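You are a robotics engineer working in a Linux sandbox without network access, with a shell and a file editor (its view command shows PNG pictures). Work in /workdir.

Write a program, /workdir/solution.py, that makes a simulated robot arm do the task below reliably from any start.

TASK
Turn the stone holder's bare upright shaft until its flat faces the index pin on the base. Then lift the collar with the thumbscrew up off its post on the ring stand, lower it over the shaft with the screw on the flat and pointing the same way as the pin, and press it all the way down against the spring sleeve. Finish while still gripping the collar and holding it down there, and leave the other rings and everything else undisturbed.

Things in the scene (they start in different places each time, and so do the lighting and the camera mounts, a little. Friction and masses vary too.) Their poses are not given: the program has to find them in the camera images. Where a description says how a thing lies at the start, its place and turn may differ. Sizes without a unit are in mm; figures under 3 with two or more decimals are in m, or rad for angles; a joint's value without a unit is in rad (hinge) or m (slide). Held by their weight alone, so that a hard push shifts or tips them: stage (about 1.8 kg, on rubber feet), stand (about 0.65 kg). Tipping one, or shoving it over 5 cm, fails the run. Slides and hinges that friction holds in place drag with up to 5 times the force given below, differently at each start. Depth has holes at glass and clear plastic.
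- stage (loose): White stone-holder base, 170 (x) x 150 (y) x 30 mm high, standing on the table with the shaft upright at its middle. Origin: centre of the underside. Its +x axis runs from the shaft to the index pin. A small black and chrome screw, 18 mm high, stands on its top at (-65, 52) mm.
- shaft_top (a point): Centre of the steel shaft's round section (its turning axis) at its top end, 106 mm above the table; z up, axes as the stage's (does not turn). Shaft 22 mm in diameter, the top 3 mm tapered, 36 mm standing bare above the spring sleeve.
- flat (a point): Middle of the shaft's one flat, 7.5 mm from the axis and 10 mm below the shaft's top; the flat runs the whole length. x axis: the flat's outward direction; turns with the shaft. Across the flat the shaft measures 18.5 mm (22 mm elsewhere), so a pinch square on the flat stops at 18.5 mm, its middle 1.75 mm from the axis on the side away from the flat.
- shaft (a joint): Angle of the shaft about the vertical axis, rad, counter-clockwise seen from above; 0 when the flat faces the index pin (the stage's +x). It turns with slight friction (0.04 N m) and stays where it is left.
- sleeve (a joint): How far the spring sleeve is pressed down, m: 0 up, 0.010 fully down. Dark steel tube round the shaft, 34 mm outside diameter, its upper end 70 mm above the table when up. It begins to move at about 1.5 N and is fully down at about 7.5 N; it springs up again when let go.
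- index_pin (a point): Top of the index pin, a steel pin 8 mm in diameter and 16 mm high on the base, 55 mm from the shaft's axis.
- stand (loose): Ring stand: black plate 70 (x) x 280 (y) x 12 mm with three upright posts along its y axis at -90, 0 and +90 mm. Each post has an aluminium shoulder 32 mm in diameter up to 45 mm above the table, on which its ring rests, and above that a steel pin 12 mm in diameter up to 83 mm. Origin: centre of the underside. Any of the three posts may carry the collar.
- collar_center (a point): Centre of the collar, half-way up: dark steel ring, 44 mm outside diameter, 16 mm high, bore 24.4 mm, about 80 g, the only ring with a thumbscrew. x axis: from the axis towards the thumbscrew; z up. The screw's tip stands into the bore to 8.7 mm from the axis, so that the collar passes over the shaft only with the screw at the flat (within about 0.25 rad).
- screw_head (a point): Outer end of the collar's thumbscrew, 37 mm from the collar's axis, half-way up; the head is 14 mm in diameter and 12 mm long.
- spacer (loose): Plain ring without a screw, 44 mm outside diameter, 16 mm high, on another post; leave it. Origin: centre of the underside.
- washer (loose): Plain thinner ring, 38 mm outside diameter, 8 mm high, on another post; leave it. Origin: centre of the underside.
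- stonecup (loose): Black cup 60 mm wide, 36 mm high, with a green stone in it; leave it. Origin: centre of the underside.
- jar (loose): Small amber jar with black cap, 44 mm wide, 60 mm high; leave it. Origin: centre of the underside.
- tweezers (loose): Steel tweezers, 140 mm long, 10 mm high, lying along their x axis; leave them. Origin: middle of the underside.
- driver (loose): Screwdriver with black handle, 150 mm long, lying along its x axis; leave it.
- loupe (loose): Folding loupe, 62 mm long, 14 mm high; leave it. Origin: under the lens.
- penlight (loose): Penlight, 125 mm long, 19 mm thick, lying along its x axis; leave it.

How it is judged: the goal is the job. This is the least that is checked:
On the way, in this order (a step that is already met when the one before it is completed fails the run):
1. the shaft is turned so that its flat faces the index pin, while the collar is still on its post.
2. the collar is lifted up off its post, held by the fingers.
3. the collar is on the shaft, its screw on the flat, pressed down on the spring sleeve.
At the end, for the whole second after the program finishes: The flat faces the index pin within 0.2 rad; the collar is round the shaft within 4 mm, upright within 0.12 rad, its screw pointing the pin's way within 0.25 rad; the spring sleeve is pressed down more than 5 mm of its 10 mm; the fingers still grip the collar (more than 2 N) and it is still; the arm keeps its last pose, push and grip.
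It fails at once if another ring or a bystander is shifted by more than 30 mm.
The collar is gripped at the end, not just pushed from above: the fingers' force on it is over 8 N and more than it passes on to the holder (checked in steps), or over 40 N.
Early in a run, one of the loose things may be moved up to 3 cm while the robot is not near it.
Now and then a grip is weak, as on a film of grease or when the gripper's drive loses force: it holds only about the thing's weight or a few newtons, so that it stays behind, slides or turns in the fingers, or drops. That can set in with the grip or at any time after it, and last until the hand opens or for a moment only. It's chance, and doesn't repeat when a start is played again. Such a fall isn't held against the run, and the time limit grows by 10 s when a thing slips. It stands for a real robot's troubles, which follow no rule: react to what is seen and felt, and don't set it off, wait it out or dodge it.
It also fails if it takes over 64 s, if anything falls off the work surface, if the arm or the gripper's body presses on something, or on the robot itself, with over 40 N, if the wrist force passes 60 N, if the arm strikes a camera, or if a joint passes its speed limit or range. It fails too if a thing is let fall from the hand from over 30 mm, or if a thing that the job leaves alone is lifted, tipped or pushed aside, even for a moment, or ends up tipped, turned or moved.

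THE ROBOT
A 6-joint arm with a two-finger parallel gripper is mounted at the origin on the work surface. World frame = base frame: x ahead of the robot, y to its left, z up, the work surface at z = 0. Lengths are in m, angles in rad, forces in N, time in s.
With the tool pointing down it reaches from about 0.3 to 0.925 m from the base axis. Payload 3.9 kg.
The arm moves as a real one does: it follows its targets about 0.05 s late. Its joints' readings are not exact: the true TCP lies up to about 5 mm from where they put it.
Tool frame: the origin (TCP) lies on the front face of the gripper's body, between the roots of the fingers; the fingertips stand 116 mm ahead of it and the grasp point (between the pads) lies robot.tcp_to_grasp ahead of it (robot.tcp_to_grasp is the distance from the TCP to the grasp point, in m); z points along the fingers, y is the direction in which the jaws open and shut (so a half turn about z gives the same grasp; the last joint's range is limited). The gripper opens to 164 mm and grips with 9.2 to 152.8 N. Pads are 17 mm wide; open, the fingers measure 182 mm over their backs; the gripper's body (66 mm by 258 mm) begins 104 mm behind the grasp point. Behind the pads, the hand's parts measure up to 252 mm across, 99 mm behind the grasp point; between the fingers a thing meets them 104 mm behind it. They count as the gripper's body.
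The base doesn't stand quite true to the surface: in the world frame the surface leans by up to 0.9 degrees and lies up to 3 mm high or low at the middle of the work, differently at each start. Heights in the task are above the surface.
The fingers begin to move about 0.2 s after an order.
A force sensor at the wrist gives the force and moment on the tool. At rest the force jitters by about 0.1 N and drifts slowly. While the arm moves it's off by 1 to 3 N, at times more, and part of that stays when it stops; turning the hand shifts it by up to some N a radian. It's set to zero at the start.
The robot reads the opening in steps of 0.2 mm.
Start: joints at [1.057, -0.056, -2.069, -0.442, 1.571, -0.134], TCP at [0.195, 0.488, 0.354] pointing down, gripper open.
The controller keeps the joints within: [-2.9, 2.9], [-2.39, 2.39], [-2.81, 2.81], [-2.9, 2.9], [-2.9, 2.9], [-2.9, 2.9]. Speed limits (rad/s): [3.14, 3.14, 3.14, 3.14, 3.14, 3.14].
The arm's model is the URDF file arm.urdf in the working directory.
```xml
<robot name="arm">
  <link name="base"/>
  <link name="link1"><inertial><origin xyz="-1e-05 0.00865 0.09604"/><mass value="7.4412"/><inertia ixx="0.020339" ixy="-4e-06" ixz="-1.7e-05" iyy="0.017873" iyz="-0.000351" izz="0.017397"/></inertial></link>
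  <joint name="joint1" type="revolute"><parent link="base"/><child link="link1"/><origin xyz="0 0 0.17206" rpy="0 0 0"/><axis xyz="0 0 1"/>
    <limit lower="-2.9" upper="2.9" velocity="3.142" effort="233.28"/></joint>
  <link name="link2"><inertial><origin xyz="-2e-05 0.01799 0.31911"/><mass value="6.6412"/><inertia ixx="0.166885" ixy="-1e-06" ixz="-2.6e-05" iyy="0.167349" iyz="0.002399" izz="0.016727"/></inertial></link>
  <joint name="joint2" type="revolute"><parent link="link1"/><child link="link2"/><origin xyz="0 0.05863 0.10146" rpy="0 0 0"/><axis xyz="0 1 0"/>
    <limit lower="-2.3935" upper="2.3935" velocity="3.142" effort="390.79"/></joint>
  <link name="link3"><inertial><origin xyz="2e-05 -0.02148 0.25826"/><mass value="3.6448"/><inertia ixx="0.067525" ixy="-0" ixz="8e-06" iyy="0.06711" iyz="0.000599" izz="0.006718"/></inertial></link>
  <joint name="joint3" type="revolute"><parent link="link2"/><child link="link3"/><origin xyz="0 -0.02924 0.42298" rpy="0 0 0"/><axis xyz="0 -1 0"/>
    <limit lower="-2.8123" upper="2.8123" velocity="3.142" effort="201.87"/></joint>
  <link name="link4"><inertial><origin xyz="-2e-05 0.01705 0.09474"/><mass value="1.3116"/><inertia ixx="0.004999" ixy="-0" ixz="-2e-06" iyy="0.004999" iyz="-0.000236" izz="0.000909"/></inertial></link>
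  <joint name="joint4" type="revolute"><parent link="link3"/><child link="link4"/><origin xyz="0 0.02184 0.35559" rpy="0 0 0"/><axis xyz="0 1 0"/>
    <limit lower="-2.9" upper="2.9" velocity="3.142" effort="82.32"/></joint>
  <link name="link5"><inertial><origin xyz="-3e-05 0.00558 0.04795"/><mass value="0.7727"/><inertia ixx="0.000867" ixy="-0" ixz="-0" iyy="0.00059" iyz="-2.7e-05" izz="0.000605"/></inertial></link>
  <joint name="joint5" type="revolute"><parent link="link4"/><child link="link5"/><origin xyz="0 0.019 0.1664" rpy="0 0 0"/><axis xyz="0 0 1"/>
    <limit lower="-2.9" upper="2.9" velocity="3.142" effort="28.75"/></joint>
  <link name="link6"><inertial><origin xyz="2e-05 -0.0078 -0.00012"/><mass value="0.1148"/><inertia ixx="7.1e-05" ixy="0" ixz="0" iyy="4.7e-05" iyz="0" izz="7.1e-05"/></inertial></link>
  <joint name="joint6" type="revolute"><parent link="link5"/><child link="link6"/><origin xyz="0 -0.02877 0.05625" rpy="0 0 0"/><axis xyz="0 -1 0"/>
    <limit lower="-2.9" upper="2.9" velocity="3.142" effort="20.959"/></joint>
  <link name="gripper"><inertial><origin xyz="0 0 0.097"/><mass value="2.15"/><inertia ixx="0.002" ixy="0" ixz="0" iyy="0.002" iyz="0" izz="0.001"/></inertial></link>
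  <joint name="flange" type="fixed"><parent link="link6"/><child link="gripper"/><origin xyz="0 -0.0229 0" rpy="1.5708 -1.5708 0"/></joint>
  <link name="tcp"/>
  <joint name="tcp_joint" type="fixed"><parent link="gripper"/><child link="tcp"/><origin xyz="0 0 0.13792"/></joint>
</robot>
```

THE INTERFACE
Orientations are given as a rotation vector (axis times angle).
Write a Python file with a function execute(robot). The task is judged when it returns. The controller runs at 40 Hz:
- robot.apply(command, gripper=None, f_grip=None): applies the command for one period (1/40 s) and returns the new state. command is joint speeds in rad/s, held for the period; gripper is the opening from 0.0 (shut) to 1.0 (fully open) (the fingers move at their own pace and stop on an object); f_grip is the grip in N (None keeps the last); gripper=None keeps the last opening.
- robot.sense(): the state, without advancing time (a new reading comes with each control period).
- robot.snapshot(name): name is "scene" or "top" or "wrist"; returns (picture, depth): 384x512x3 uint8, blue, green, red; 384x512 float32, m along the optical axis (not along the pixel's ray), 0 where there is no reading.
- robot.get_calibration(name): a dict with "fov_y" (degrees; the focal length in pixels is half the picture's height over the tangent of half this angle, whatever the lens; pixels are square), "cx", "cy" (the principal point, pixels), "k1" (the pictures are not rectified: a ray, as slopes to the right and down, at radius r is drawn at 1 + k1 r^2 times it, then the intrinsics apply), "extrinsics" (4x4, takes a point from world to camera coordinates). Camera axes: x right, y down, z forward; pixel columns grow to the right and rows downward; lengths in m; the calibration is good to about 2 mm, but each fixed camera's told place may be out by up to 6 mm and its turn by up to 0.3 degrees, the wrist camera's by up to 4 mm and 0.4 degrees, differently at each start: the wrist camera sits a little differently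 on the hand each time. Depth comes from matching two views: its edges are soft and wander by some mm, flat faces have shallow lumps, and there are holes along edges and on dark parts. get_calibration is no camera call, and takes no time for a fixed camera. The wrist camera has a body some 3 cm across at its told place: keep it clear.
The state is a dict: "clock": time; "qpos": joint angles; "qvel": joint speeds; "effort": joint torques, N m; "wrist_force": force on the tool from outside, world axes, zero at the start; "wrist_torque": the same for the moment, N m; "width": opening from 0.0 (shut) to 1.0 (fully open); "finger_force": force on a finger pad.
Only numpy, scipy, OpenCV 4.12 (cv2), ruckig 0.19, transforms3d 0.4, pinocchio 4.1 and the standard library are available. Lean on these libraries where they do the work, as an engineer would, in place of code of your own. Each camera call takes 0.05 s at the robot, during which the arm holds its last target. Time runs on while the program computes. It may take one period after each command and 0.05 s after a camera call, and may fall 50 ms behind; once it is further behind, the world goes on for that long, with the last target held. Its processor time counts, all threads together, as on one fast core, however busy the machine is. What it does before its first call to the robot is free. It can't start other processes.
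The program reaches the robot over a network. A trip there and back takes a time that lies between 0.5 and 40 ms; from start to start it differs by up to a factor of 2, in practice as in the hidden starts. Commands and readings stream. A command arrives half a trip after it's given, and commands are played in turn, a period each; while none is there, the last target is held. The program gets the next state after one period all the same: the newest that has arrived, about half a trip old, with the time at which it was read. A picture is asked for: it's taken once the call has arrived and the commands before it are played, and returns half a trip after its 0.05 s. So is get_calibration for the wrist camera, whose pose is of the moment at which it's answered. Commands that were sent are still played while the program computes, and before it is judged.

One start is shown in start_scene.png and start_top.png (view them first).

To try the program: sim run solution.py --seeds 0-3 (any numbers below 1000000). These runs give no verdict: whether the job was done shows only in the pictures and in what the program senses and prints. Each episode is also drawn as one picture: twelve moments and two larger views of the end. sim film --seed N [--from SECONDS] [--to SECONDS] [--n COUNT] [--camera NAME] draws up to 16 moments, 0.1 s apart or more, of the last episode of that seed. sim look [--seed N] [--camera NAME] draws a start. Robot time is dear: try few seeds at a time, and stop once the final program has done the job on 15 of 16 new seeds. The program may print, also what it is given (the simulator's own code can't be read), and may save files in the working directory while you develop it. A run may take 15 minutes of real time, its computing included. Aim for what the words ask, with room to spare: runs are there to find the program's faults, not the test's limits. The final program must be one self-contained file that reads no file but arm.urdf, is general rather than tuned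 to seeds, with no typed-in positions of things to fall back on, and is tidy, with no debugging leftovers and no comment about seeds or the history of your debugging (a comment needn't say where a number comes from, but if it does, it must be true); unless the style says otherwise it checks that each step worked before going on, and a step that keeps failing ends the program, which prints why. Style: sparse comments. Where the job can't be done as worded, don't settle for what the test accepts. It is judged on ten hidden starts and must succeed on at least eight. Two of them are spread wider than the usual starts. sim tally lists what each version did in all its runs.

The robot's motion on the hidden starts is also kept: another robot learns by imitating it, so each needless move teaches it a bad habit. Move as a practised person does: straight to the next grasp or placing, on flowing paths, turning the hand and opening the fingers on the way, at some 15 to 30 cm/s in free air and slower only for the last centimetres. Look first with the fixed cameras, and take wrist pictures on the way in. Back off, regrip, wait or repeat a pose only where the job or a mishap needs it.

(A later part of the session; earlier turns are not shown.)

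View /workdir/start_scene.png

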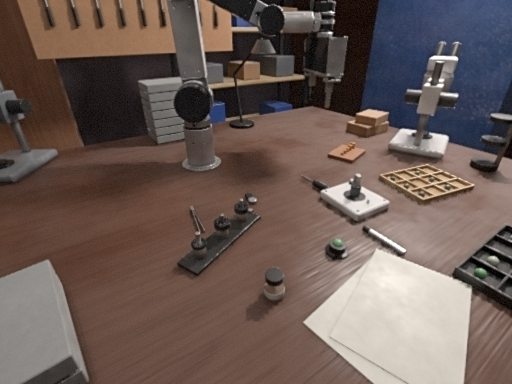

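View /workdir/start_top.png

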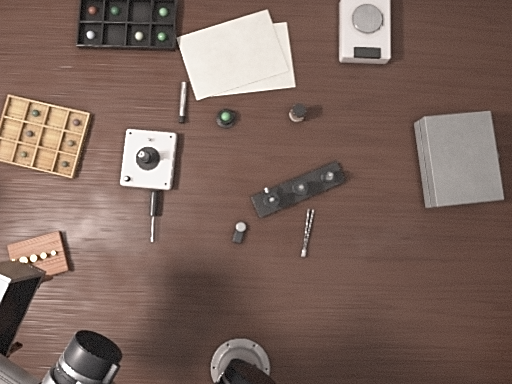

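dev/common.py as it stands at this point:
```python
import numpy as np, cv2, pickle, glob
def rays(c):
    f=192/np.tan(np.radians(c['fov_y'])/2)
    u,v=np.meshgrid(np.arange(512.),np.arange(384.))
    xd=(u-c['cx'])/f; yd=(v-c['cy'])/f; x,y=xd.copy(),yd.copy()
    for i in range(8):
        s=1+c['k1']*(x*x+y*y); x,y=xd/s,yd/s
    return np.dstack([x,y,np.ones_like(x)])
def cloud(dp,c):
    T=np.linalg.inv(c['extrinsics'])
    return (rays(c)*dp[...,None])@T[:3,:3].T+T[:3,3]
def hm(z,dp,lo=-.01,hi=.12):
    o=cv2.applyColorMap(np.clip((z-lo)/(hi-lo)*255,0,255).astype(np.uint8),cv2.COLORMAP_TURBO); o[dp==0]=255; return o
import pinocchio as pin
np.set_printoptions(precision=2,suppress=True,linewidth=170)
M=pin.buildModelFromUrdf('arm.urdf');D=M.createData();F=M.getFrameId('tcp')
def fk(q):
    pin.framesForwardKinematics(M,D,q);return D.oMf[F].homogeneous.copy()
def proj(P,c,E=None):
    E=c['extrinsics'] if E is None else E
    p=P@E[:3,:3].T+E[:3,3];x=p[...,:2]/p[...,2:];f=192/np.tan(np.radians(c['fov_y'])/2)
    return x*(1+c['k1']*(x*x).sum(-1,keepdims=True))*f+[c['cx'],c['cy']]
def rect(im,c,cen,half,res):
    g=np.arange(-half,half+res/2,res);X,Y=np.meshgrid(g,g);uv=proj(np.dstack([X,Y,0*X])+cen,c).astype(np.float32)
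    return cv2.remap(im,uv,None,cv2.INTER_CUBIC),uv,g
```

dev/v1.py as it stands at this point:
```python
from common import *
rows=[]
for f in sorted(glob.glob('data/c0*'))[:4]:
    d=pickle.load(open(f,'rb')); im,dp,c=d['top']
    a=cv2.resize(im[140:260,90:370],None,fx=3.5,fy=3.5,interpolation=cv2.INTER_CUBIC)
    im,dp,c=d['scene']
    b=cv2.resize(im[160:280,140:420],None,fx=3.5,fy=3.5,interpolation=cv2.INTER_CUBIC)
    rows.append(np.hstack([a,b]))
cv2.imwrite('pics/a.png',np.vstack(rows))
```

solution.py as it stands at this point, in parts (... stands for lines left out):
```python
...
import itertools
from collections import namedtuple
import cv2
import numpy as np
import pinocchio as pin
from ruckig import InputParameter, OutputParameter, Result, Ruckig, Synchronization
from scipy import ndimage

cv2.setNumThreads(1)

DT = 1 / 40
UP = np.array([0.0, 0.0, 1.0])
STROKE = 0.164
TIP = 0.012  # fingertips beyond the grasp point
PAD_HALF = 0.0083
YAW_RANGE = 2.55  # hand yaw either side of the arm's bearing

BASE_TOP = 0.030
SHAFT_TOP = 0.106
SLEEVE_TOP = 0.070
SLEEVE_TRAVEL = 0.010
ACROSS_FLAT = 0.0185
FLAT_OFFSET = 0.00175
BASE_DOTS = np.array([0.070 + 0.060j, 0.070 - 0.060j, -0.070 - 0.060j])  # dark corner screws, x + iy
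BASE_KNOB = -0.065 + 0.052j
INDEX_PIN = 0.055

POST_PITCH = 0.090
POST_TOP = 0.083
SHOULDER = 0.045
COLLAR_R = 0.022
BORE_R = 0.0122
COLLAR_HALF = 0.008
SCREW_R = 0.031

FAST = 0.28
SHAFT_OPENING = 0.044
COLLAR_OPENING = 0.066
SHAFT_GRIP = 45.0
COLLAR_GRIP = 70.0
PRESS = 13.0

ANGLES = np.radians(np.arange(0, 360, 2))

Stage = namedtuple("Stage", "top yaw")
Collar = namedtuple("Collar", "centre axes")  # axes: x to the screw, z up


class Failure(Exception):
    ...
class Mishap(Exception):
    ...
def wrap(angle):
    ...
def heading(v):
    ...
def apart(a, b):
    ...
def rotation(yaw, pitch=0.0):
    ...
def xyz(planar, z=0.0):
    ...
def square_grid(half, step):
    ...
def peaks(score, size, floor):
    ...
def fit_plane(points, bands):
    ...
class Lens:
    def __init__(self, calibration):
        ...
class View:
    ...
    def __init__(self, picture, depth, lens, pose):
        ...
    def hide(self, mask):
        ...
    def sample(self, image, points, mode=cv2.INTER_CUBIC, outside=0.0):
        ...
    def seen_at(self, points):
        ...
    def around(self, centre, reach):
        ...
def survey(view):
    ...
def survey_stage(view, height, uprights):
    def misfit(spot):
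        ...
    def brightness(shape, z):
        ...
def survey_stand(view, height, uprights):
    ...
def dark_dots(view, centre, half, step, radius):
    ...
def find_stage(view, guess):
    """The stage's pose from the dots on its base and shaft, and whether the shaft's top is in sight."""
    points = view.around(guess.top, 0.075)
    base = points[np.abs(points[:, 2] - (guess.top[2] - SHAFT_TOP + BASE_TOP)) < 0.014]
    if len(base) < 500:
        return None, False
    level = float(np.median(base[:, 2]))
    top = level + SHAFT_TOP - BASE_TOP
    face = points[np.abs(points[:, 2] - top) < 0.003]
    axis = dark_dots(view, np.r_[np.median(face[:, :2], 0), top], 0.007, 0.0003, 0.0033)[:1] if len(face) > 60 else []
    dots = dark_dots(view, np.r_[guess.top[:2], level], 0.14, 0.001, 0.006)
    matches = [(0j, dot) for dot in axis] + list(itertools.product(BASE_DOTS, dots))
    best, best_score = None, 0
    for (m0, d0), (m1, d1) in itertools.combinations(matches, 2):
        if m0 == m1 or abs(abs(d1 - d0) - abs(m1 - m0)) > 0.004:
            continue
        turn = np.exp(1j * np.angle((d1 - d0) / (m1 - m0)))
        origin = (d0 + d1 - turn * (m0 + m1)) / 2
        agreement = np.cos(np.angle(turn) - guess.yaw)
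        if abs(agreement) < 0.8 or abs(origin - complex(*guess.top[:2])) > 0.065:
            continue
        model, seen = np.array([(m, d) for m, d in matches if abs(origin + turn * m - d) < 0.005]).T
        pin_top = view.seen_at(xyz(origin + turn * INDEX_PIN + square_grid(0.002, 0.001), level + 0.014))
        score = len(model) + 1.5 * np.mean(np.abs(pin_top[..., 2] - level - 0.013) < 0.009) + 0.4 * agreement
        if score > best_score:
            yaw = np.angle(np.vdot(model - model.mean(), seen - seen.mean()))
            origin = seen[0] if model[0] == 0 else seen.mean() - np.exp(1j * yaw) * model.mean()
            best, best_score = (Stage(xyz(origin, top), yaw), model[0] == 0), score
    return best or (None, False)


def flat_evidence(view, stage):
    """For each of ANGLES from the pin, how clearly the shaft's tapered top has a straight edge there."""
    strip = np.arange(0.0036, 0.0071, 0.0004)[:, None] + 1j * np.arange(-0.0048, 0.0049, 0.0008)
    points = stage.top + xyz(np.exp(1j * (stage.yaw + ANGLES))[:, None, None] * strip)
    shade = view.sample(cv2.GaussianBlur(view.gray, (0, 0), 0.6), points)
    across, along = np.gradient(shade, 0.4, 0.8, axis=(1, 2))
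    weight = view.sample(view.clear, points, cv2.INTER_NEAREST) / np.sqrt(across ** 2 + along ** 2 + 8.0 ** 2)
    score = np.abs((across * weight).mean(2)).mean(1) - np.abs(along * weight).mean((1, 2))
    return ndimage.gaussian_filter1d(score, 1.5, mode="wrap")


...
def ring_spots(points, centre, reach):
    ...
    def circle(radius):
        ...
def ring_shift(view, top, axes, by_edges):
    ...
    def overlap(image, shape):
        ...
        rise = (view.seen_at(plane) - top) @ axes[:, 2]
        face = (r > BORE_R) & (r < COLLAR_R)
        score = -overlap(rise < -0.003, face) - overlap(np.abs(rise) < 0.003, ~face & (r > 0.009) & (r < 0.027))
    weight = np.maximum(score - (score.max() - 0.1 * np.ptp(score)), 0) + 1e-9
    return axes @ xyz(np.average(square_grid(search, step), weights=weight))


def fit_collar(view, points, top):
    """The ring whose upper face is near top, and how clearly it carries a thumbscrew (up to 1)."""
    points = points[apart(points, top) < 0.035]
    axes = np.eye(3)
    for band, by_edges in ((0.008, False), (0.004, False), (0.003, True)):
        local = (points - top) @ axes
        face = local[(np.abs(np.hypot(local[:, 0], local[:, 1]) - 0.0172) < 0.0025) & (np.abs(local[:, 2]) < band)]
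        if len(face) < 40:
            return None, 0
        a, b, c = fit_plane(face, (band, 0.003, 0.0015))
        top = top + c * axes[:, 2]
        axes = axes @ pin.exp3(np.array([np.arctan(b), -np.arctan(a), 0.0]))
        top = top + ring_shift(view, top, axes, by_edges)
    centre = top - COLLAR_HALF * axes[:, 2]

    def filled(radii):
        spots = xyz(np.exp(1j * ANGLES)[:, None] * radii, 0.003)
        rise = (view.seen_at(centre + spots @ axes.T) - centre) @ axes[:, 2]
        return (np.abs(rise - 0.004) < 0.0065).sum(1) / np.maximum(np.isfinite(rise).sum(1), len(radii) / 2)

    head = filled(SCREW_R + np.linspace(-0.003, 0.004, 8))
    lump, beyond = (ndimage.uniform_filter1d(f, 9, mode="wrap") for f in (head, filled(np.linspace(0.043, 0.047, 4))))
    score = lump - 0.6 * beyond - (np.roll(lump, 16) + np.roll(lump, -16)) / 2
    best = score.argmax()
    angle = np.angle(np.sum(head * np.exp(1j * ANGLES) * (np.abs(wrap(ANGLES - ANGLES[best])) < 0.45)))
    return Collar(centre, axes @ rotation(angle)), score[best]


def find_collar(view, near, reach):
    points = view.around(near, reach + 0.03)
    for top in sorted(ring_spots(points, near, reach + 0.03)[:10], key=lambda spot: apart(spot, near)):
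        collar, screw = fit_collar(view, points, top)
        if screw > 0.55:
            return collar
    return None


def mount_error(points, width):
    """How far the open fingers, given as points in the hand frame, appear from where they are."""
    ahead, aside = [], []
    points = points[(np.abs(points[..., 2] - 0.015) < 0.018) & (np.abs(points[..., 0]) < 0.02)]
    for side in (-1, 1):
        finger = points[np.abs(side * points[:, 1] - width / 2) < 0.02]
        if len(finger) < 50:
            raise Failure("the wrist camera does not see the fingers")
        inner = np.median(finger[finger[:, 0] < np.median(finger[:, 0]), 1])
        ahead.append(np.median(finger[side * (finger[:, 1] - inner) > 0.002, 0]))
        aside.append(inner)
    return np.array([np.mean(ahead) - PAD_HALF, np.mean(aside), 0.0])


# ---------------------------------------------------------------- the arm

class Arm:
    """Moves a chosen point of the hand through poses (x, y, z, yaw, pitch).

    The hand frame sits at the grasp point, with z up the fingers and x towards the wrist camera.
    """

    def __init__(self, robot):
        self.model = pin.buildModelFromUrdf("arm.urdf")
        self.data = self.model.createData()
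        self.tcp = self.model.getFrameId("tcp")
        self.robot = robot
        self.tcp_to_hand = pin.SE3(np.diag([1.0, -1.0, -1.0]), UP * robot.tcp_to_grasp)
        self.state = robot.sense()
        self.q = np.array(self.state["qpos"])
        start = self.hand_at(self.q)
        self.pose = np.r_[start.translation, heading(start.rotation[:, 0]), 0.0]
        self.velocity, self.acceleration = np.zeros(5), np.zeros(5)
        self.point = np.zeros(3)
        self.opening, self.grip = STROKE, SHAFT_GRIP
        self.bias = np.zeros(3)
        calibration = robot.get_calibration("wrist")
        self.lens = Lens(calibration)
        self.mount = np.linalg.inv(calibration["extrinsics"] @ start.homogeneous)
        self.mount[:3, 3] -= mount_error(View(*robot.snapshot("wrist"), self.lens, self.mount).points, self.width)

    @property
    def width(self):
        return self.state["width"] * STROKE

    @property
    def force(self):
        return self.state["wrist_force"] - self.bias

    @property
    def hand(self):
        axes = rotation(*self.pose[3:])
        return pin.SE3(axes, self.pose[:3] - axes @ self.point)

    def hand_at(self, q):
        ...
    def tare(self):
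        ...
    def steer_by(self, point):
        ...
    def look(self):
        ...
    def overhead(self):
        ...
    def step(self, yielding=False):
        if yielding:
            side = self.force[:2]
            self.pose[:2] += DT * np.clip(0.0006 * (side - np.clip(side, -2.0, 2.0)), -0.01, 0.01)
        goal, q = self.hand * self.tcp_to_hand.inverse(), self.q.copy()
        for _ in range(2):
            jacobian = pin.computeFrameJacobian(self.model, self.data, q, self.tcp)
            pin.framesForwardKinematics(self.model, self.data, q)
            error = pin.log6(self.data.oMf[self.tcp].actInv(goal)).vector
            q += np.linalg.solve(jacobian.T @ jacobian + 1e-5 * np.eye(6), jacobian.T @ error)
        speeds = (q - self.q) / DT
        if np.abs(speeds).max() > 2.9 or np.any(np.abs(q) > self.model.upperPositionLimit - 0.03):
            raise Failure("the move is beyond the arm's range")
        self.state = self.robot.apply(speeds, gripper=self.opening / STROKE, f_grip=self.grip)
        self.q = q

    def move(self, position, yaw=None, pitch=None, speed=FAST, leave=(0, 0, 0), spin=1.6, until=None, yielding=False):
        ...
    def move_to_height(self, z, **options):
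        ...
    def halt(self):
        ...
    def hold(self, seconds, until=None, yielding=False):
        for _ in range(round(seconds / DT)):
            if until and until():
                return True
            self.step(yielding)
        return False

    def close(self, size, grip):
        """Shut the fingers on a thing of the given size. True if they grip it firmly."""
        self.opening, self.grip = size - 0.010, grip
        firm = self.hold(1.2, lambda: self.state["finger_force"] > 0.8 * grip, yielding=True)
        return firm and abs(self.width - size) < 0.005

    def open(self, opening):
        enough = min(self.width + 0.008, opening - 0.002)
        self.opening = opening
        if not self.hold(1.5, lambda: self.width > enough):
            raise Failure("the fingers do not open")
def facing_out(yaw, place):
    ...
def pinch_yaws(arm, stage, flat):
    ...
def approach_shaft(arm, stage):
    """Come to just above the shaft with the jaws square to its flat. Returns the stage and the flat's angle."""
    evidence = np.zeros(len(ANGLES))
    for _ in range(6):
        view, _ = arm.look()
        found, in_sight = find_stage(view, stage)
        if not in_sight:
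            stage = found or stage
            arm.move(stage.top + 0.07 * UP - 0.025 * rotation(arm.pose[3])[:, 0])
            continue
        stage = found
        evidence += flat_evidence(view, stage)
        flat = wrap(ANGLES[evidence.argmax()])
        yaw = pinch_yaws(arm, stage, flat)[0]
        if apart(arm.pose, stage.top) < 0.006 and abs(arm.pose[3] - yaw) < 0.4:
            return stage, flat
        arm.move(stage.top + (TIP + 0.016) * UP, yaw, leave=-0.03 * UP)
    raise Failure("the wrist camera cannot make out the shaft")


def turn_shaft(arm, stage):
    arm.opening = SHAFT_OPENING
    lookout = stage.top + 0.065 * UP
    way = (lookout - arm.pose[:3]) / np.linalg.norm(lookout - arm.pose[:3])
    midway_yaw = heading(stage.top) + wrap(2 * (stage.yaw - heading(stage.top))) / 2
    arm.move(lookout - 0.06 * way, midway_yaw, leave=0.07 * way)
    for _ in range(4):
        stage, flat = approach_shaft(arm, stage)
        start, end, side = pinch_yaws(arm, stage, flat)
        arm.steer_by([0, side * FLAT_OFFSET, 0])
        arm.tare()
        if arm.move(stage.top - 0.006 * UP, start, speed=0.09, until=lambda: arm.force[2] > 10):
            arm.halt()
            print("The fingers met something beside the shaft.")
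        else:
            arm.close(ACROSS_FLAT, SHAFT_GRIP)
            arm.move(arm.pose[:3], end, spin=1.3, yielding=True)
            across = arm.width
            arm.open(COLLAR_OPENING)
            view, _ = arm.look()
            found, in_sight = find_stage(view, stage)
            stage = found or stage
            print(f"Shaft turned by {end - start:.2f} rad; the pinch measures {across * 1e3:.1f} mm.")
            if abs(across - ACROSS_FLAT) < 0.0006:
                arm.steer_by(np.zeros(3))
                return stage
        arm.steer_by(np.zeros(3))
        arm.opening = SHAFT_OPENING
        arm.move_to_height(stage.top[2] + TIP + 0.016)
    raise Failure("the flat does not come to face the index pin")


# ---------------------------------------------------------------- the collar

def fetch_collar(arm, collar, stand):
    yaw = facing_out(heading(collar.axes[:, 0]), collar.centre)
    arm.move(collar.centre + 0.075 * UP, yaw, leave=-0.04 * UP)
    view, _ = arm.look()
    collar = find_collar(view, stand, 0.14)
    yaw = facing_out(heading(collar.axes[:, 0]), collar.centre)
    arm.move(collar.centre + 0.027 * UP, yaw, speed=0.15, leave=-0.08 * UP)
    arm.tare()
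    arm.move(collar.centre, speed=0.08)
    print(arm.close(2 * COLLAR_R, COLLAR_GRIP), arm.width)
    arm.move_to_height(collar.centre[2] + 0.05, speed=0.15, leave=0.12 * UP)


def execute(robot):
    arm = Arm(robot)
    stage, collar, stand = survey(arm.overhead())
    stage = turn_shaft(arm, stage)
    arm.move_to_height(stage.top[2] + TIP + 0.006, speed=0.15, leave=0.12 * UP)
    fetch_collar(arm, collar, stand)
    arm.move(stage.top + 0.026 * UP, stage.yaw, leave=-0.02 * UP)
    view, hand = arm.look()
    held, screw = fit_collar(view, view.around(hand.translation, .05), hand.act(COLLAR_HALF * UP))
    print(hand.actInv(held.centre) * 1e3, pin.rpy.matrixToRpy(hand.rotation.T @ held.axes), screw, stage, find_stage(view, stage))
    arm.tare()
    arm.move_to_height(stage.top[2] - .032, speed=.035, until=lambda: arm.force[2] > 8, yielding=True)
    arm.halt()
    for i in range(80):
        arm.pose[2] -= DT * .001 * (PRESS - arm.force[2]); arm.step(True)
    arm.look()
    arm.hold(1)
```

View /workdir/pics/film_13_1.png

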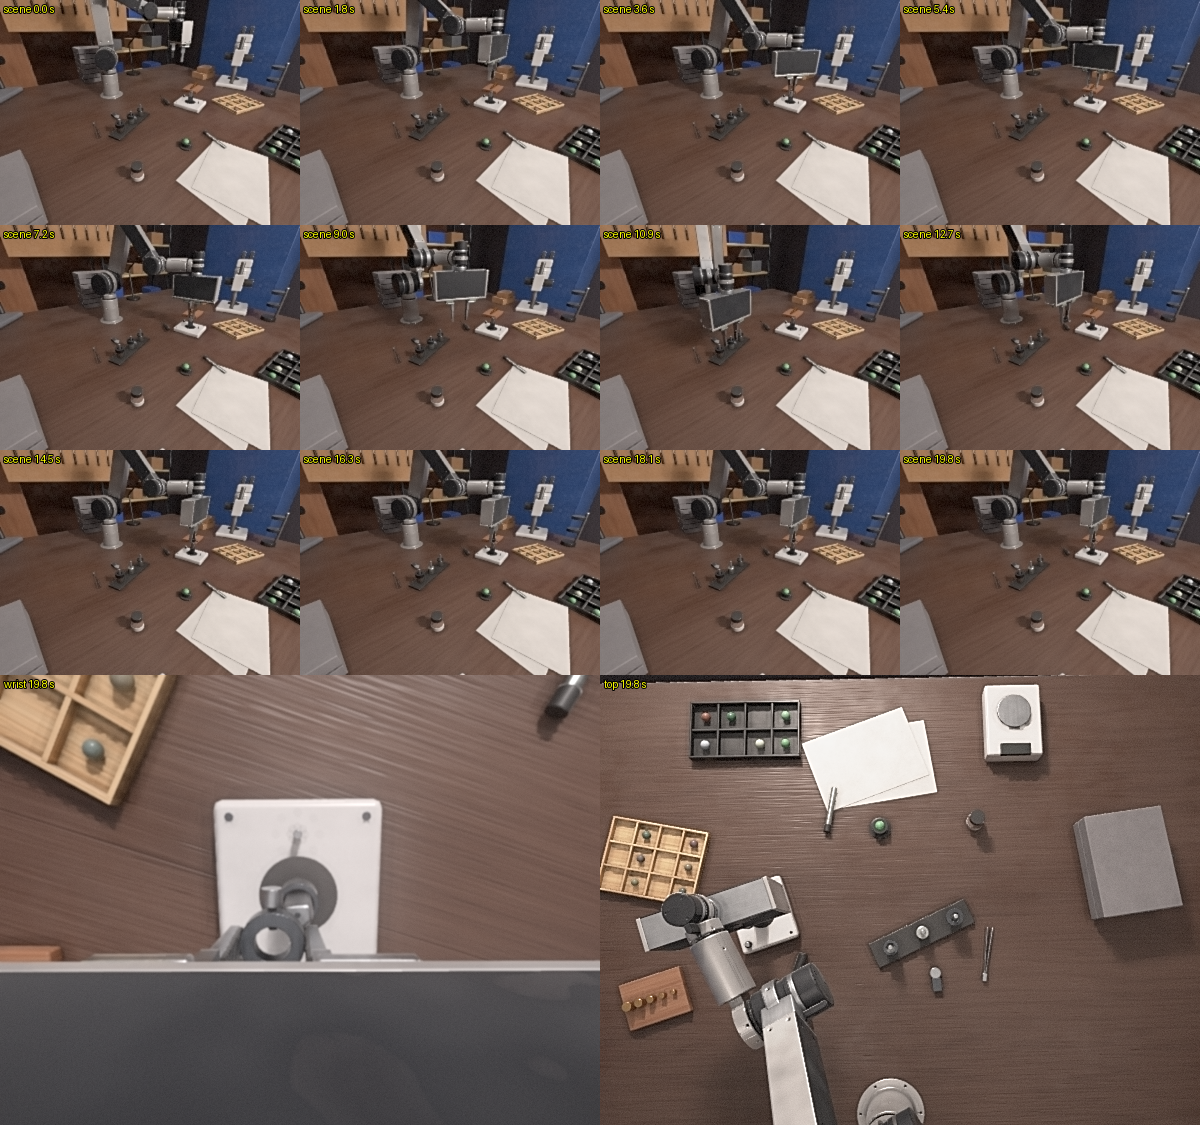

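```bash
cd /workdir; cat > dev/lib.py <<'E'
import sys,time;sys.path.insert(0,'.')
from common import fk,pickle,glob
from solution import *
H=np.diag([1.,-1,-1,1]);H[2,3]=.1042
def mk(im,dp,ln,pose,m,w):
    v=View(im,dp,ln,pose);x,y,z=cv2.split(cv2.transform(v.local,m[:3]));o=abs(y)-w*.082
    v.hide(((abs(x)<.0115)&(o>-.001)&(o<.014)&(z>-.02))|(z>.022));return v
def views(f):
    L=pickle.load(open(f,'rb'))
    if 'c1_' in f:
        _,_,im,dp,c,_=L[0];sv=survey(View(im,dp,Lens(c),np.linalg.inv(c['extrinsics'])));e=np.zeros(3);V=[]
        for _,tag,im,dp,c,s in L[2:]:
            ln=Lens(c);Th=fk(s['qpos'])@H;m=np.linalg.inv(Th)@np.linalg.inv(c['extrinsics']);m[:3,3]-=e
            if tag=='start':e=mount_error(View(im,dp,ln,m).points,s['width']*.164);continue
            V.append((mk(im,dp,ln,Th@m,m,s['width']),Th,s))
        return sv,V,None
    c=L['cal']['top'];s=L['snaps'][1];sv=survey(View(s[1],s[2],Lens(c),np.linalg.inv(c['extrinsics'])));ln=Lens(L['cal']['wrist'])
    return sv,[(mk(*L['snaps'][i][1:3],ln,p,m,L['snaps'][i][4]['width']),h,L['snaps'][i][4]) for i,p,h,m in L['views']],L
E
cat > dev/t2.py <<'E'
from lib import *
def dep(view,stage):
    seg=np.array([r*np.exp(1j*a) for r in(.008,.009,.01,.011) for a in np.linspace(-.4,.4,7)])
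    p=stage.top+xyz(np.exp(1j*(stage.yaw+ANGLES))[:,None]*seg,-.003)
    d=np.clip(np.nan_to_num(stage.top[2]-view.seen_at(p)[...,2],nan=.012),0,.012).mean(1)/.012
    return d-d.mean()
T=[]
for f in sorted(sum((glob.glob(g) for g in sys.argv[1:]),[])):
    (st,co,mid),V,_=views(f)
    for v,h,s in V:
        r,ok=find_stage(v,st)
        if not ok:continue
        im=np.uint8(np.clip(v.sample(v.colour,r.top+xyz(square_grid(.02,.0002)*np.exp(1j*r.yaw))),0,255))
        for ev,col in((flat_evidence(v,r),(0,255,0)),(dep(v,r),(0,0,255))):
            z=(70+45*ev)*np.exp(1j*ANGLES)+100+100j;P=np.int32(np.c_[z.real,z.imag]);cv2.polylines(im,[P],True,col);cv2.circle(im,tuple(P[ev.argmax()].tolist()),3,col,-1)
        cv2.putText(im,f[-10:-4]+' %.1f'%s['clock'],(2,12),0,.4,(255,0,0));T.append(im)
while len(T)%8:T.append(T[0]*0)
cv2.imwrite('pics/a.png',np.vstack([np.hstack(T[i:i+8]) for i in range(0,len(T),8)]))
E
python dev/t2.py 'data/c1*' 'data/r_*'
```

View /workdir/pics/a.png

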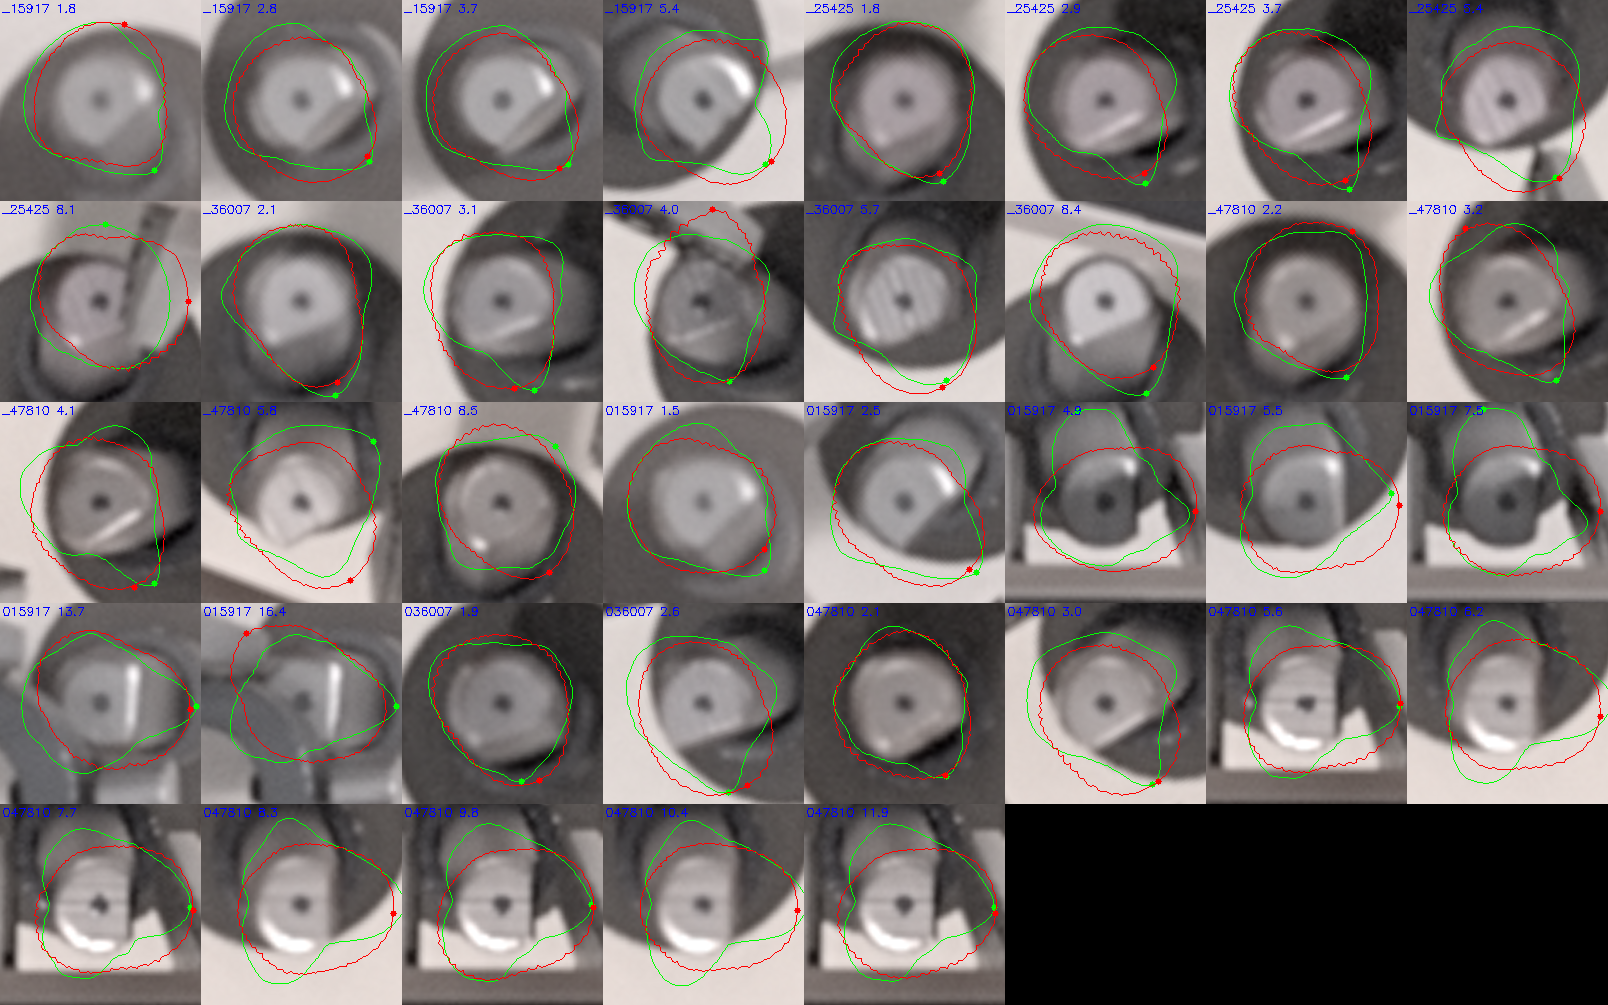

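```bash
cd /workdir; cat > dev/ed1.py <<'E'
s=open('solution.py').read()
def rep(a,b):
    global s
    assert s.count(a)==1,a
    s=s.replace(a,b)
rep('''how clearly the shaft's tapered top has a straight edge there."""''','''how clearly the shaft's top has a straight edge with a drop beyond it."""''')
rep('''    points = stage.top + xyz(np.exp(1j * (stage.yaw + ANGLES))[:, None, None] * strip)
''','''    turns = np.exp(1j * (stage.yaw + ANGLES))[:, None, None]
    points = stage.top + xyz(turns * strip)
''')
rep('''    score = np.abs((across * weight).mean(2)).mean(1) - np.abs(along * weight).mean((1, 2))
    return ndimage.gaussian_filter1d(score, 1.5, mode="wrap")
''','''    edge = np.abs((across * weight).mean(2)).mean(1) - np.abs(along * weight).mean((1, 2))
    cut = np.linspace(0.008, 0.011, 4)[:, None] * np.exp(1j * np.linspace(-0.4, 0.4, 7))
    points = stage.top + xyz(turns * cut, -0.003)
    drop = np.clip(np.nan_to_num((stage.top[2] - view.seen_at(points)[..., 2]) / 0.012, nan=1), 0, 1)
    drop = (drop * view.sample(view.clear, points, cv2.INTER_NEAREST)).mean((1, 2))
    return ndimage.gaussian_filter1d(edge + 1.3 * drop, 1.5, mode="wrap")
''')
rep('''    level = float(np.median(base[:, 2]))
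''','''    a, b, level = fit_plane(base[::4] - [*guess.top[:2], 0], (0.004, 0.0015, 0.001))
    lean = -complex(a, b) * (SHAFT_TOP - BASE_TOP)
''')
rep("[(0j, dot) for dot in axis]","[(0j, dot - lean) for dot in axis]")
rep("Stage(xyz(origin, top), yaw)","Stage(xyz(origin + lean, top), yaw)")
rep('''def fit_collar(view, points, top):
    """The ring whose upper face is near top, and how clearly it carries a thumbscrew (up to 1)."""
    points = points[apart(points, top) < 0.035]
    axes = np.eye(3)
''','''def fit_collar(view, points, top, axes):
    """The ring whose upper face is near top, and how much it looks like the collar (up to 1)."""
    points = points[apart(points, top) < 0.035]
''')
rep('''    centre = top - COLLAR_HALF * axes[:, 2]
''','''    centre = top - COLLAR_HALF * axes[:, 2]
    face = top + xyz(np.exp(1j * ANGLES)[:, None] * [0.015, 0.017, 0.019]) @ axes.T
    rise = np.abs((view.seen_at(face) - top) @ axes[:, 2])
    evenness = (rise < 0.002).sum() / max(np.isfinite(rise).sum(), rise.size / 3)
''')
rep("rotation(angle)), score[best]","rotation(angle)), score[best] * evenness")
rep('''        collar, screw = fit_collar(view, points, top)
        if screw > 0.55:
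            return collar
    return None
''','''        collar, likeness = fit_collar(view, points, top, np.eye(3))
        if likeness > LIKE_COLLAR:
            return collar
    return None


def find_held_collar(view, hand):
    """The collar between the fingers, also if it has slid or tipped in them."""
    points = view.around(hand.translation, 0.05)
    best, best_likeness = None, LIKE_COLLAR
    for tip, slide in itertools.product((0, 0.4, -0.4), (0, -0.007, 0.007, -0.014)):
        axes = hand.rotation @ rotation(0, tip)
        collar, likeness = fit_collar(view, points, hand.act(slide * UP) + COLLAR_HALF * axes[:, 2], axes)
        if likeness > best_likeness and abs(hand.actInv(collar.centre)[1]) < 0.003:
            best, best_likeness = collar, likeness
        if best_likeness > 0.8:
            break
    return best
''')
rep("PRESS = 13.0\n","PRESS = 14.0\nLIKE_COLLAR = 0.45\n")
rep("PAD_HALF = 0.0083\n","PAD_HALF = 0.0083\nPAD_GIVE = 1.5e-5  # m per N of grip\n")
rep('''        if np.abs(speeds).max() > 2.9 or np.any(np.abs(q) > self.model.upperPositionLimit - 0.03):
            raise Failure("the move is beyond the arm's range")
        self.state = self.robot.apply(speeds, gripper=self.opening / STROKE, f_grip=self.grip)
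        self.q = q
''','''        if np.abs(speeds).max() > 5 or np.any(np.abs(q) > self.model.upperPositionLimit - 0.03):
            raise Failure("the move is beyond the arm's range")
        speeds /= max(1.0, np.abs(speeds).max() / 2.7)
        self.state = self.robot.apply(speeds, gripper=self.opening / STROKE, f_grip=self.grip)
        self.q += DT * speeds
''')
rep("spin=1.6","spin=1.9")
rep('''    def close(self, size, grip):
        """Shut the fingers on a thing of the given size. True if they grip it firmly."""
        self.opening, self.grip = size - 0.010, grip
        firm = self.hold(1.2, lambda: self.state["finger_force"] > 0.8 * grip, yielding=True)
        return firm and abs(self.width - size) < 0.005
''','''    def grasp(self, position, yaw, size, grip, speed):
        """Reach down round a thing of the given size and shut the fingers. True if they have it."""
        def blocked():
            if np.linalg.norm(self.pose[:3] - position) < 0.1 * speed:
                self.opening, self.grip = size - 0.010, grip
            return self.force[2] > 9

        self.tare()
        if self.move(position, yaw, 0.0, speed, until=blocked):
            self.halt()
            self.move_to_height(self.pose[2] + 0.005, speed=0.05)
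            if self.pose[2] > position[2] + 0.007:
                return False
            self.opening, self.grip = size - 0.010, grip
        self.hold(0.9, lambda: self.firm, yielding=True)
        return abs(self.width - size) < 0.004
''')
rep('''    @property
    def hand(self):''','''    @property
    def firm(self):
        return self.state["finger_force"] > 0.8 * self.grip

    @property
    def hand(self):''')
s=s[:s.index("def turn_shaft")]+'''def turn_shaft(arm, stage):
    arm.opening = SHAFT_OPENING
    lookout = stage.top + 0.065 * UP
    way = (lookout - arm.pose[:3]) / np.linalg.norm(lookout - arm.pose[:3])
    midway_yaw = heading(stage.top) + wrap(2 * (stage.yaw - heading(stage.top))) / 2
    arm.move(lookout - 0.06 * way, midway_yaw, leave=0.07 * way)
    for _ in range(4):
        stage, flat = approach_shaft(arm, stage)
        start, end, side = pinch_yaws(arm, stage, flat)
        arm.steer_by([0, side * FLAT_OFFSET, 0])
        pinched = arm.grasp(stage.top - 0.006 * UP, start, ACROSS_FLAT, SHAFT_GRIP, speed=0.09)
        if pinched:
            arm.move(arm.pose[:3], end, spin=1.3, yielding=True)
        square = pinched and abs(arm.width + PAD_GIVE * arm.state["finger_force"] - ACROSS_FLAT) < 0.0006
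        arm.open(COLLAR_OPENING if square else SHAFT_OPENING)
        arm.steer_by(np.zeros(3))
        if square:
            view, _ = arm.look()
            found, in_sight = find_stage(view, stage)
            stage = found or stage
            evidence = flat_evidence(view, stage)
            if not in_sight or evidence[0] > evidence[len(ANGLES) // 2]:
                print(f"Turned the shaft by {end - start:.2f} rad.")
                arm.move_to_height(stage.top[2] + TIP + 0.006, speed=0.15, leave=0.12 * UP)
                return stage
        print("The flat does not face the pin yet.")
        arm.opening = SHAFT_OPENING
        arm.move_to_height(stage.top[2] + HOVER)
    raise Failure("the flat does not come to face the index pin")


# ---------------------------------------------------------------- taking the collar

def lost(arm):
    return arm.width < 2 * COLLAR_R - 0.005


def on_shaft(centre, stage):
    return apart(centre, stage.top) < 0.006 and centre[2] < stage.top[2] - 0.006


def carry(arm, position, *turn, **options):
    if arm.move(position, *turn, until=lambda: lost(arm), **options):
        arm.halt()
        raise Mishap("the collar slipped out of the fingers")


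def choose_grip(view, collar, stage):
    """Place and yaw of a grip that leaves the screw towards the camera and the fingers clear of other things."""
    points = view.around(collar.centre, 0.06) - collar.centre
    options = []
    for skew in np.linspace(-0.75, 0.75, 11):
        yaw = facing_out(heading(collar.axes[:, 0]) + skew, collar.centre)
        x, y, _ = np.abs(points @ rotation(yaw)).T
        below = points[(x < PAD_HALF + 0.002) & (y > COLLAR_R + 0.007) & (y < COLLAR_OPENING / 2 + 0.011), 2]
        rise = max(0.0, np.percentile(below, 97) + TIP + 0.004) if len(below) else 0.0
        swing = max(abs(yaw - heading(collar.centre)), abs(wrap(stage.yaw + skew - heading(stage.top))))
        options.append((100 * max(0.0, swing - YAW_RANGE) + 200 * rise + abs(skew), rise, yaw))
    _, rise, yaw = min(options)
    if rise > TIP + 0.005:
        raise Failure("the collar lies where the fingers cannot get round it")
    return collar.centre + rise * UP, yaw


def search_views(arm):
    """Wrist pictures from where the hand is, then from high above the surroundings."""
    yield arm.look()[0]
    bearing, radius = heading(arm.pose), np.hypot(*arm.pose[:2])
    for outward in (-0.05, -0.2, 0.12):
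        arm.move(xyz(np.clip(radius + outward, 0.33, 0.8) * np.exp(1j * bearing), 0.2), bearing)
        yield arm.look()[0]


def take_collar(arm, stage, near, reach):
    """From a hand above the bench's things, find the collar and grip it."""
    for _ in range(3):
        for view in search_views(arm):
            collar = find_collar(view, near, reach)
            if collar:
                break
        else:
            raise Failure("the collar is nowhere to be seen lying flat")
        place, yaw = choose_grip(view, collar, stage)
        if apart(arm.pose, place) < 0.05 and arm.pose[2] < stage.top[2] + 0.05 and abs(yaw - arm.pose[3]) < 0.7:
            break
        near, reach = place, 0.05
        arm.move(np.r_[place[:2], stage.top[2] + HOVER], yaw)
    on_post = abs(collar.centre[2] - (stage.top[2] - SHAFT_TOP + SHOULDER + COLLAR_HALF)) < 0.012
    if on_post and apart(place, stage.top) > 0.1:
        arm.move(place + 0.034 * UP, yaw, speed=0.16, leave=-0.09 * UP)
    else:
        arm.move(np.r_[place[:2], max(stage.top[2] + TIP + 0.006, place[2] + 0.03)], yaw, leave=-0.05 * UP)
    if not arm.grasp(place, yaw, 2 * COLLAR_R, COLLAR_GRIP, speed=0.09 if on_post else 0.06):
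        raise Mishap("the fingers missed the collar")
    arm.steer_by([0, 0, collar.centre[2] - arm.pose[2]])


def bring_collar(arm, stage):
    roomy = apart(arm.pose, stage.top) > 0.14
    clear = stage.top[2] + TIP + 0.008 - (SHAFT_TOP - POST_TOP if roomy else 0)
    carry(arm, np.r_[arm.pose[:2], max(clear, arm.pose[2] + 0.015)], speed=0.16, leave=0.1 * roomy * UP)
    carry(arm, stage.top + HOVER * UP, facing_out(stage.yaw + arm.skew, stage.top), leave=-0.02 * UP)


# ---------------------------------------------------------------- fitting the collar

def inspect(arm, stage):
    """The stage, the held collar (None if it cannot be made out) and the hand, from one picture."""
    view, hand = arm.look()
    found, _ = find_stage(view, stage)
    return found or stage, find_held_collar(view, hand), hand


def line_up(arm, stage):
    """Bring the held collar level, over the shaft's axis, with its screw the pin's way."""
    for _ in range(3):
        stage, collar, hand = inspect(arm, stage)
        if collar is None and on_shaft(arm.pose, stage):
            break
        in_hand = hand.rotation.T @ collar.axes if collar else None
        if collar is None or in_hand[2, 2] < np.cos(MAX_PITCH):
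            set_down(arm, stage)
            raise Mishap("the collar had tipped in the fingers")
        pitch = -np.arctan2(in_hand[0, 2], in_hand[2, 2])
        yaw = facing_out(stage.yaw - heading(rotation(0, pitch) @ in_hand[:, 0]), stage.top)
        pitch *= abs(pitch) > 0.06
        arm.steer_by(hand.actInv(collar.centre))
        arm.tare()
        if on_shaft(collar.centre, stage):
            carry(arm, arm.pose[:3], yaw, pitch, yielding=True)
            break
        if apart(arm.pose, stage.top) < 0.035 and np.abs(arm.pose[3:] - [yaw, pitch]).max() < 0.15:
            carry(arm, stage.top + (COLLAR_HALF + 0.006) * UP, yaw, pitch, speed=0.1, leave=-ENTRY_SPEED * UP)
            break
        carry(arm, stage.top + HOVER * UP, yaw, pitch)
    return stage


def set_down(arm, stage):
    """Rest the collar on the free part of the holder's base."""
    spot = stage.top + rotation(stage.yaw) @ [-0.058, -0.012, 0]
    arm.steer_by(np.zeros(3))
    carry(arm, np.r_[arm.pose[:2], stage.top[2] + 0.055], facing_out(stage.yaw, spot), 0.0)
    carry(arm, spot + 0.055 * UP)
    arm.tare()
    arm.move_to_height(spot[2] - SHAFT_TOP + BASE_TOP + TIP + 0.004, speed=0.05, until=lambda: arm.force[2] > 5)
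    arm.halt()


def press(arm, stage):
    """Slide the collar down until it bears the pressing force. False if that force never builds up."""
    steady = 0
    for _ in range(round(5 / DT)):
        height = arm.hand_at(arm.state["qpos"]).act(arm.point)[2] - stage.top[2]
        if steady > 0.3 / DT or height < SEAT - 0.004 or lost(arm):
            break
        free = np.interp(height, [SEAT, SEAT + SLEEVE_TRAVEL, -0.008, 0.0], [0.012, 0.05, 0.06, ENTRY_SPEED])
        speed = np.interp(arm.force[2], [3.5, 8.5, PRESS, PRESS + 10], [free, 0.007, 0.0, -0.008])
        arm.velocity[2] += np.clip(-speed - arm.velocity[2], -0.006, 0.03)
        arm.pose[2] += DT * arm.velocity[2]
        arm.step(yielding=True)
        steady = steady + 1 if arm.force[2] > PRESS - 2.5 else 0
    arm.halt()
    if lost(arm):
        raise Mishap("the collar slipped out of the fingers")
    return steady > 0.3 / DT


def regrip(arm, stage):
    """Ease the sleeve up, let go of the collar where it rests on it, and take it afresh."""
    arm.move_to_height(arm.pose[2] + SLEEVE_TRAVEL + 0.002, speed=0.04, until=lambda: arm.force[2] < 0.5, yielding=True)
    arm.halt()
    arm.open(2 * COLLAR_R + 0.012)
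    arm.steer_by(np.zeros(3))
    place = stage.top + (SEAT + SLEEVE_TRAVEL) * UP
    arm.move(place, pitch=0.0, speed=0.06)
    if not arm.grasp(place, None, 2 * COLLAR_R, COLLAR_GRIP, speed=0.06):
        raise Mishap("the fingers missed the collar")


def seat_collar(arm, stage):
    for _ in range(5):
        stage = line_up(arm, stage)
        bears = press(arm, stage)
        if not on_shaft(arm.pose, stage):
            print("The collar caught on the shaft's top.")
            carry(arm, np.r_[arm.pose[:2], stage.top[2] + HOVER], speed=0.1)
            continue
        stage, collar, _ = inspect(arm, stage)
        if collar is None or not on_shaft(collar.centre, stage):
            arm.move_to_height(arm.pose[2] + SLEEVE_TRAVEL, speed=0.04)
            raise Mishap("the collar did not go down with the fingers")
        gap = collar.centre[2] - stage.top[2] - SEAT
        twist = wrap(heading(collar.axes[:, 0]) - stage.yaw)
        print(f"Collar {gap * 1e3:.1f} mm above its seat, screw {twist:.2f} rad off the pin, "
              f"push {arm.force[2]:.0f} N, grip {arm.state['finger_force']:.0f} N.")
        if bears and arm.firm and arm.force[2] > 9 and gap < 0.0025 and abs(twist) < 0.12:
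            return
        regrip(arm, stage)
    raise Failure("the collar cannot be pressed down onto the sleeve")


def mount_collar(arm, stage, collar, stand):
    yaw = heading(collar.centre) + np.clip(wrap(heading(collar.axes[:, 0]) - heading(collar.centre)), -YAW_RANGE, YAW_RANGE)
    arm.move(np.r_[collar.centre[:2], stage.top[2] + 0.02], yaw, leave=-0.04 * UP)
    near, reach = stand, 0.14
    for _ in range(4):
        try:
            take_collar(arm, stage, near, reach)
            if not on_shaft(arm.pose, stage):
                bring_collar(arm, stage)
            return seat_collar(arm, stage)
        except Mishap as mishap:
            print(f"Mishap: {mishap}.")
        arm.open(COLLAR_OPENING)
        arm.steer_by(np.zeros(3))
        near, reach = arm.pose[:3].copy(), 0.3
        arm.move_to_height(stage.top[2] + HOVER + 0.015, pitch=0.0)
        if apart(near, stage.top) < 0.15:
            stage = find_stage(arm.look()[0], stage)[0] or stage
    raise Failure("the collar keeps getting away")


def execute(robot):
    try:
        arm = Arm(robot)
        stage, collar, stand = survey(arm.overhead())
        stage = turn_shaft(arm, stage)
        mount_collar(arm, stage, collar, stand)
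        print("Done: holding the collar down on the sleeve.")
    except Failure as failure:
        print(f"Stopped: {failure}.")
'''
rep("options.append((100 * max(0.0, swing - YAW_RANGE) + 200 * rise + abs(skew), rise, yaw))\n    _, rise, yaw = min(options)","options.append((100 * max(0.0, swing - YAW_RANGE) + 200 * rise + abs(skew), rise, yaw))\n    _, rise, yaw = min(options)")
rep('''find the collar and grip it."""''','''find the collar and grip it. Returns the hand's yaw from the screw."""''')
rep("    arm.steer_by([0, 0, collar.centre[2] - arm.pose[2]])\n","    arm.steer_by([0, 0, collar.centre[2] - arm.pose[2]])\n    return wrap(yaw - heading(collar.axes[:, 0]))\n")
rep("def bring_collar(arm, stage):","def bring_collar(arm, stage, skew):")
rep("arm.skew","skew")
rep("            take_collar(arm","            skew = take_collar(arm")
rep("    bring_collar(arm, stage)","    bring_collar(arm, stage, skew)")
rep("(TIP + 0.016) * UP","HOVER * UP")
rep("FAST = 0.28\n","SEAT = SLEEVE_TOP - SLEEVE_TRAVEL + COLLAR_HALF - SHAFT_TOP  # pressed collar's centre from the shaft's top\n\nFAST = 0.28\nENTRY_SPEED = 0.025\nHOVER = 0.028\nMAX_PITCH = 0.55\n")
rep("SCREW_R = 0.031\n\n","SCREW_R = 0.031\n")
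rep("COLLAR_OPENING = 0.066","COLLAR_OPENING = 0.060")
open('solution.py','w').write(s)
E
python dev/ed1.py; cat > dev/t3.py <<'E'
from lib import *
import solution
dd=solution.dark_dots
for f in sorted(sum((glob.glob(g) for g in sys.argv[1:]),[])):
    (st,co,mid),V,_=views(f)
    for v,h,s in V:
        r,ok=find_stage(v,st)
        if not ok:continue
        solution.dark_dots=lambda v,c,half,*a:dd(v,c,half,*a) if half>.1 else []
        r2,_=find_stage(v,st);solution.dark_dots=dd
        ev=flat_evidence(v,r);k=ev.argmax()
        print(f[-10:-4],s['clock'],r.top*1e3,r2 and (r2.top-r.top)[:2]*1e3,'flat %.2f margin %.2f'%(wrap(ANGLES[k]),ev[k]-ev[abs(wrap(ANGLES-ANGLES[k]))>.7].max()))
E
python dev/t3.py 'data/c1*' 'data/r_*'
```

```text
_15917 1.7583 [488.1  332.89 104.93] [-0.3  -0.22] flat 0.87 margin 0.24
_15917 2.8167 [511.15 323.   105.13] [-0.76  0.41] flat 0.77 margin 0.74
_15917 3.6667 [511.56 323.14 105.11] [-0.79  0.49] flat 0.77 margin 0.92
_15917 5.375 [511.62 322.77 105.14] [-1.09  0.29] flat 0.80 margin 0.85
_25425 1.8 [490.3  191.75 104.19] [-0.16  0.03] flat 1.15 margin 0.31
_25425 2.8583 [490.6  191.77 104.66] [-0.38  0.18] flat 1.12 margin 0.37
_25425 3.7167 [491.07 191.93 104.51] [-0.18  0.2 ] flat 1.12 margin 0.83
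_25425 5.4167 [491.3  191.64 104.53] [-0.06  0.2 ] flat 1.01 margin 0.77
_25425 8.125 [490.89 191.68 104.57] None flat -1.92 margin 0.20
_36007 2.0583 [463.5  139.16 107.67] [0.44 0.29] flat 1.22 margin 0.89
_36007 3.1167 [463.28 139.49 108.32] [0.78 0.03] flat 1.22 margin 0.64
_36007 3.975 [467.1  121.96 108.39] [0.22 0.49] flat 1.26 margin 0.73
_36007 5.6833 [467.25 121.39 108.38] [-0.02  0.19] flat 1.12 margin 0.82
_36007 8.3917 [466.1  121.92 108.61] None flat 1.15 margin 0.76
_47810 2.1667 [531.05 118.1  104.35] [-0.13 -0.12] flat 1.05 margin 0.10
_47810 3.2167 [530.92 118.58 104.25] [0.03 0.  ] flat 1.01 margin 0.57
_47810 4.075 [531.46 118.9  104.19] [ 0.15 -0.23] flat 1.01 margin 1.06
_47810 5.7833 [531.81 118.67 104.24] [-0.09 -0.39] flat 1.12 margin 0.55
_47810 8.4833 [531.43 118.41 104.22] [-0.32  0.09] flat 0.91 margin 0.25
015917 1.5 [488.18 333.05 104.85] [-0.3  -0.13] flat 0.84 margin 0.44
015917 2.5167 [488.51 332.84 105.26] [-0.22 -0.  ] flat 0.77 margin 1.07
015917 4.9333 [488.77 332.84 105.29] [-0.54 -0.28] flat 0.17 margin 0.91
015917 5.55 [488.44 332.9  105.28] [-0.38 -0.31] flat -0.07 margin 0.66
015917 7.4917 [488.78 332.9  105.2 ] [-0.57 -0.22] flat 0.28 margin 0.81
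015917 13.7167 [511.32 323.2  105.21] [-0.48  0.85] flat 0.07 margin 1.05
015917 16.4083 [511.28 323.41 105.05] [-0.23  0.67] flat 0.07 margin 1.14
036007 1.9083 [464.38 139.09 107.9 ] [0.2  0.01] flat 1.29 margin 0.40
036007 2.5667 [464.13 139.1  108.81] [ 0.8  -0.01] flat 1.29 margin 0.96
047810 2.1 [531.67 118.27 104.16] [-0.16 -0.1 ] flat 1.05 margin 0.48
047810 2.9917 [532.06 118.7  104.46] [-0.14 -0.47] flat 1.05 margin 1.15
047810 5.6 [532.42 118.55 104.4 ] [-0.37 -0.44] flat 0.03 margin 0.84
047810 6.2167 [532.19 118.49 104.41] [-0.47 -0.35] flat 0.00 margin 1.16
047810 7.7 [532.88 118.37 104.4 ] [-0.41 -0.33] flat 0.07 margin 0.80
047810 8.3167 [532.52 118.4  104.43] [-0.43 -0.41] flat 0.00 margin 1.13
047810 9.8083 [533.21 118.55 104.44] [-0.4  -0.75] flat 0.03 margin 0.53
047810 10.425 [532.92 118.23 104.46] [-0.52 -0.22] flat 0.00 margin 1.21
047810 11.9167 [533.63 118.45 104.47] [-0.4  -0.69] flat 0.03 margin 0.75
```

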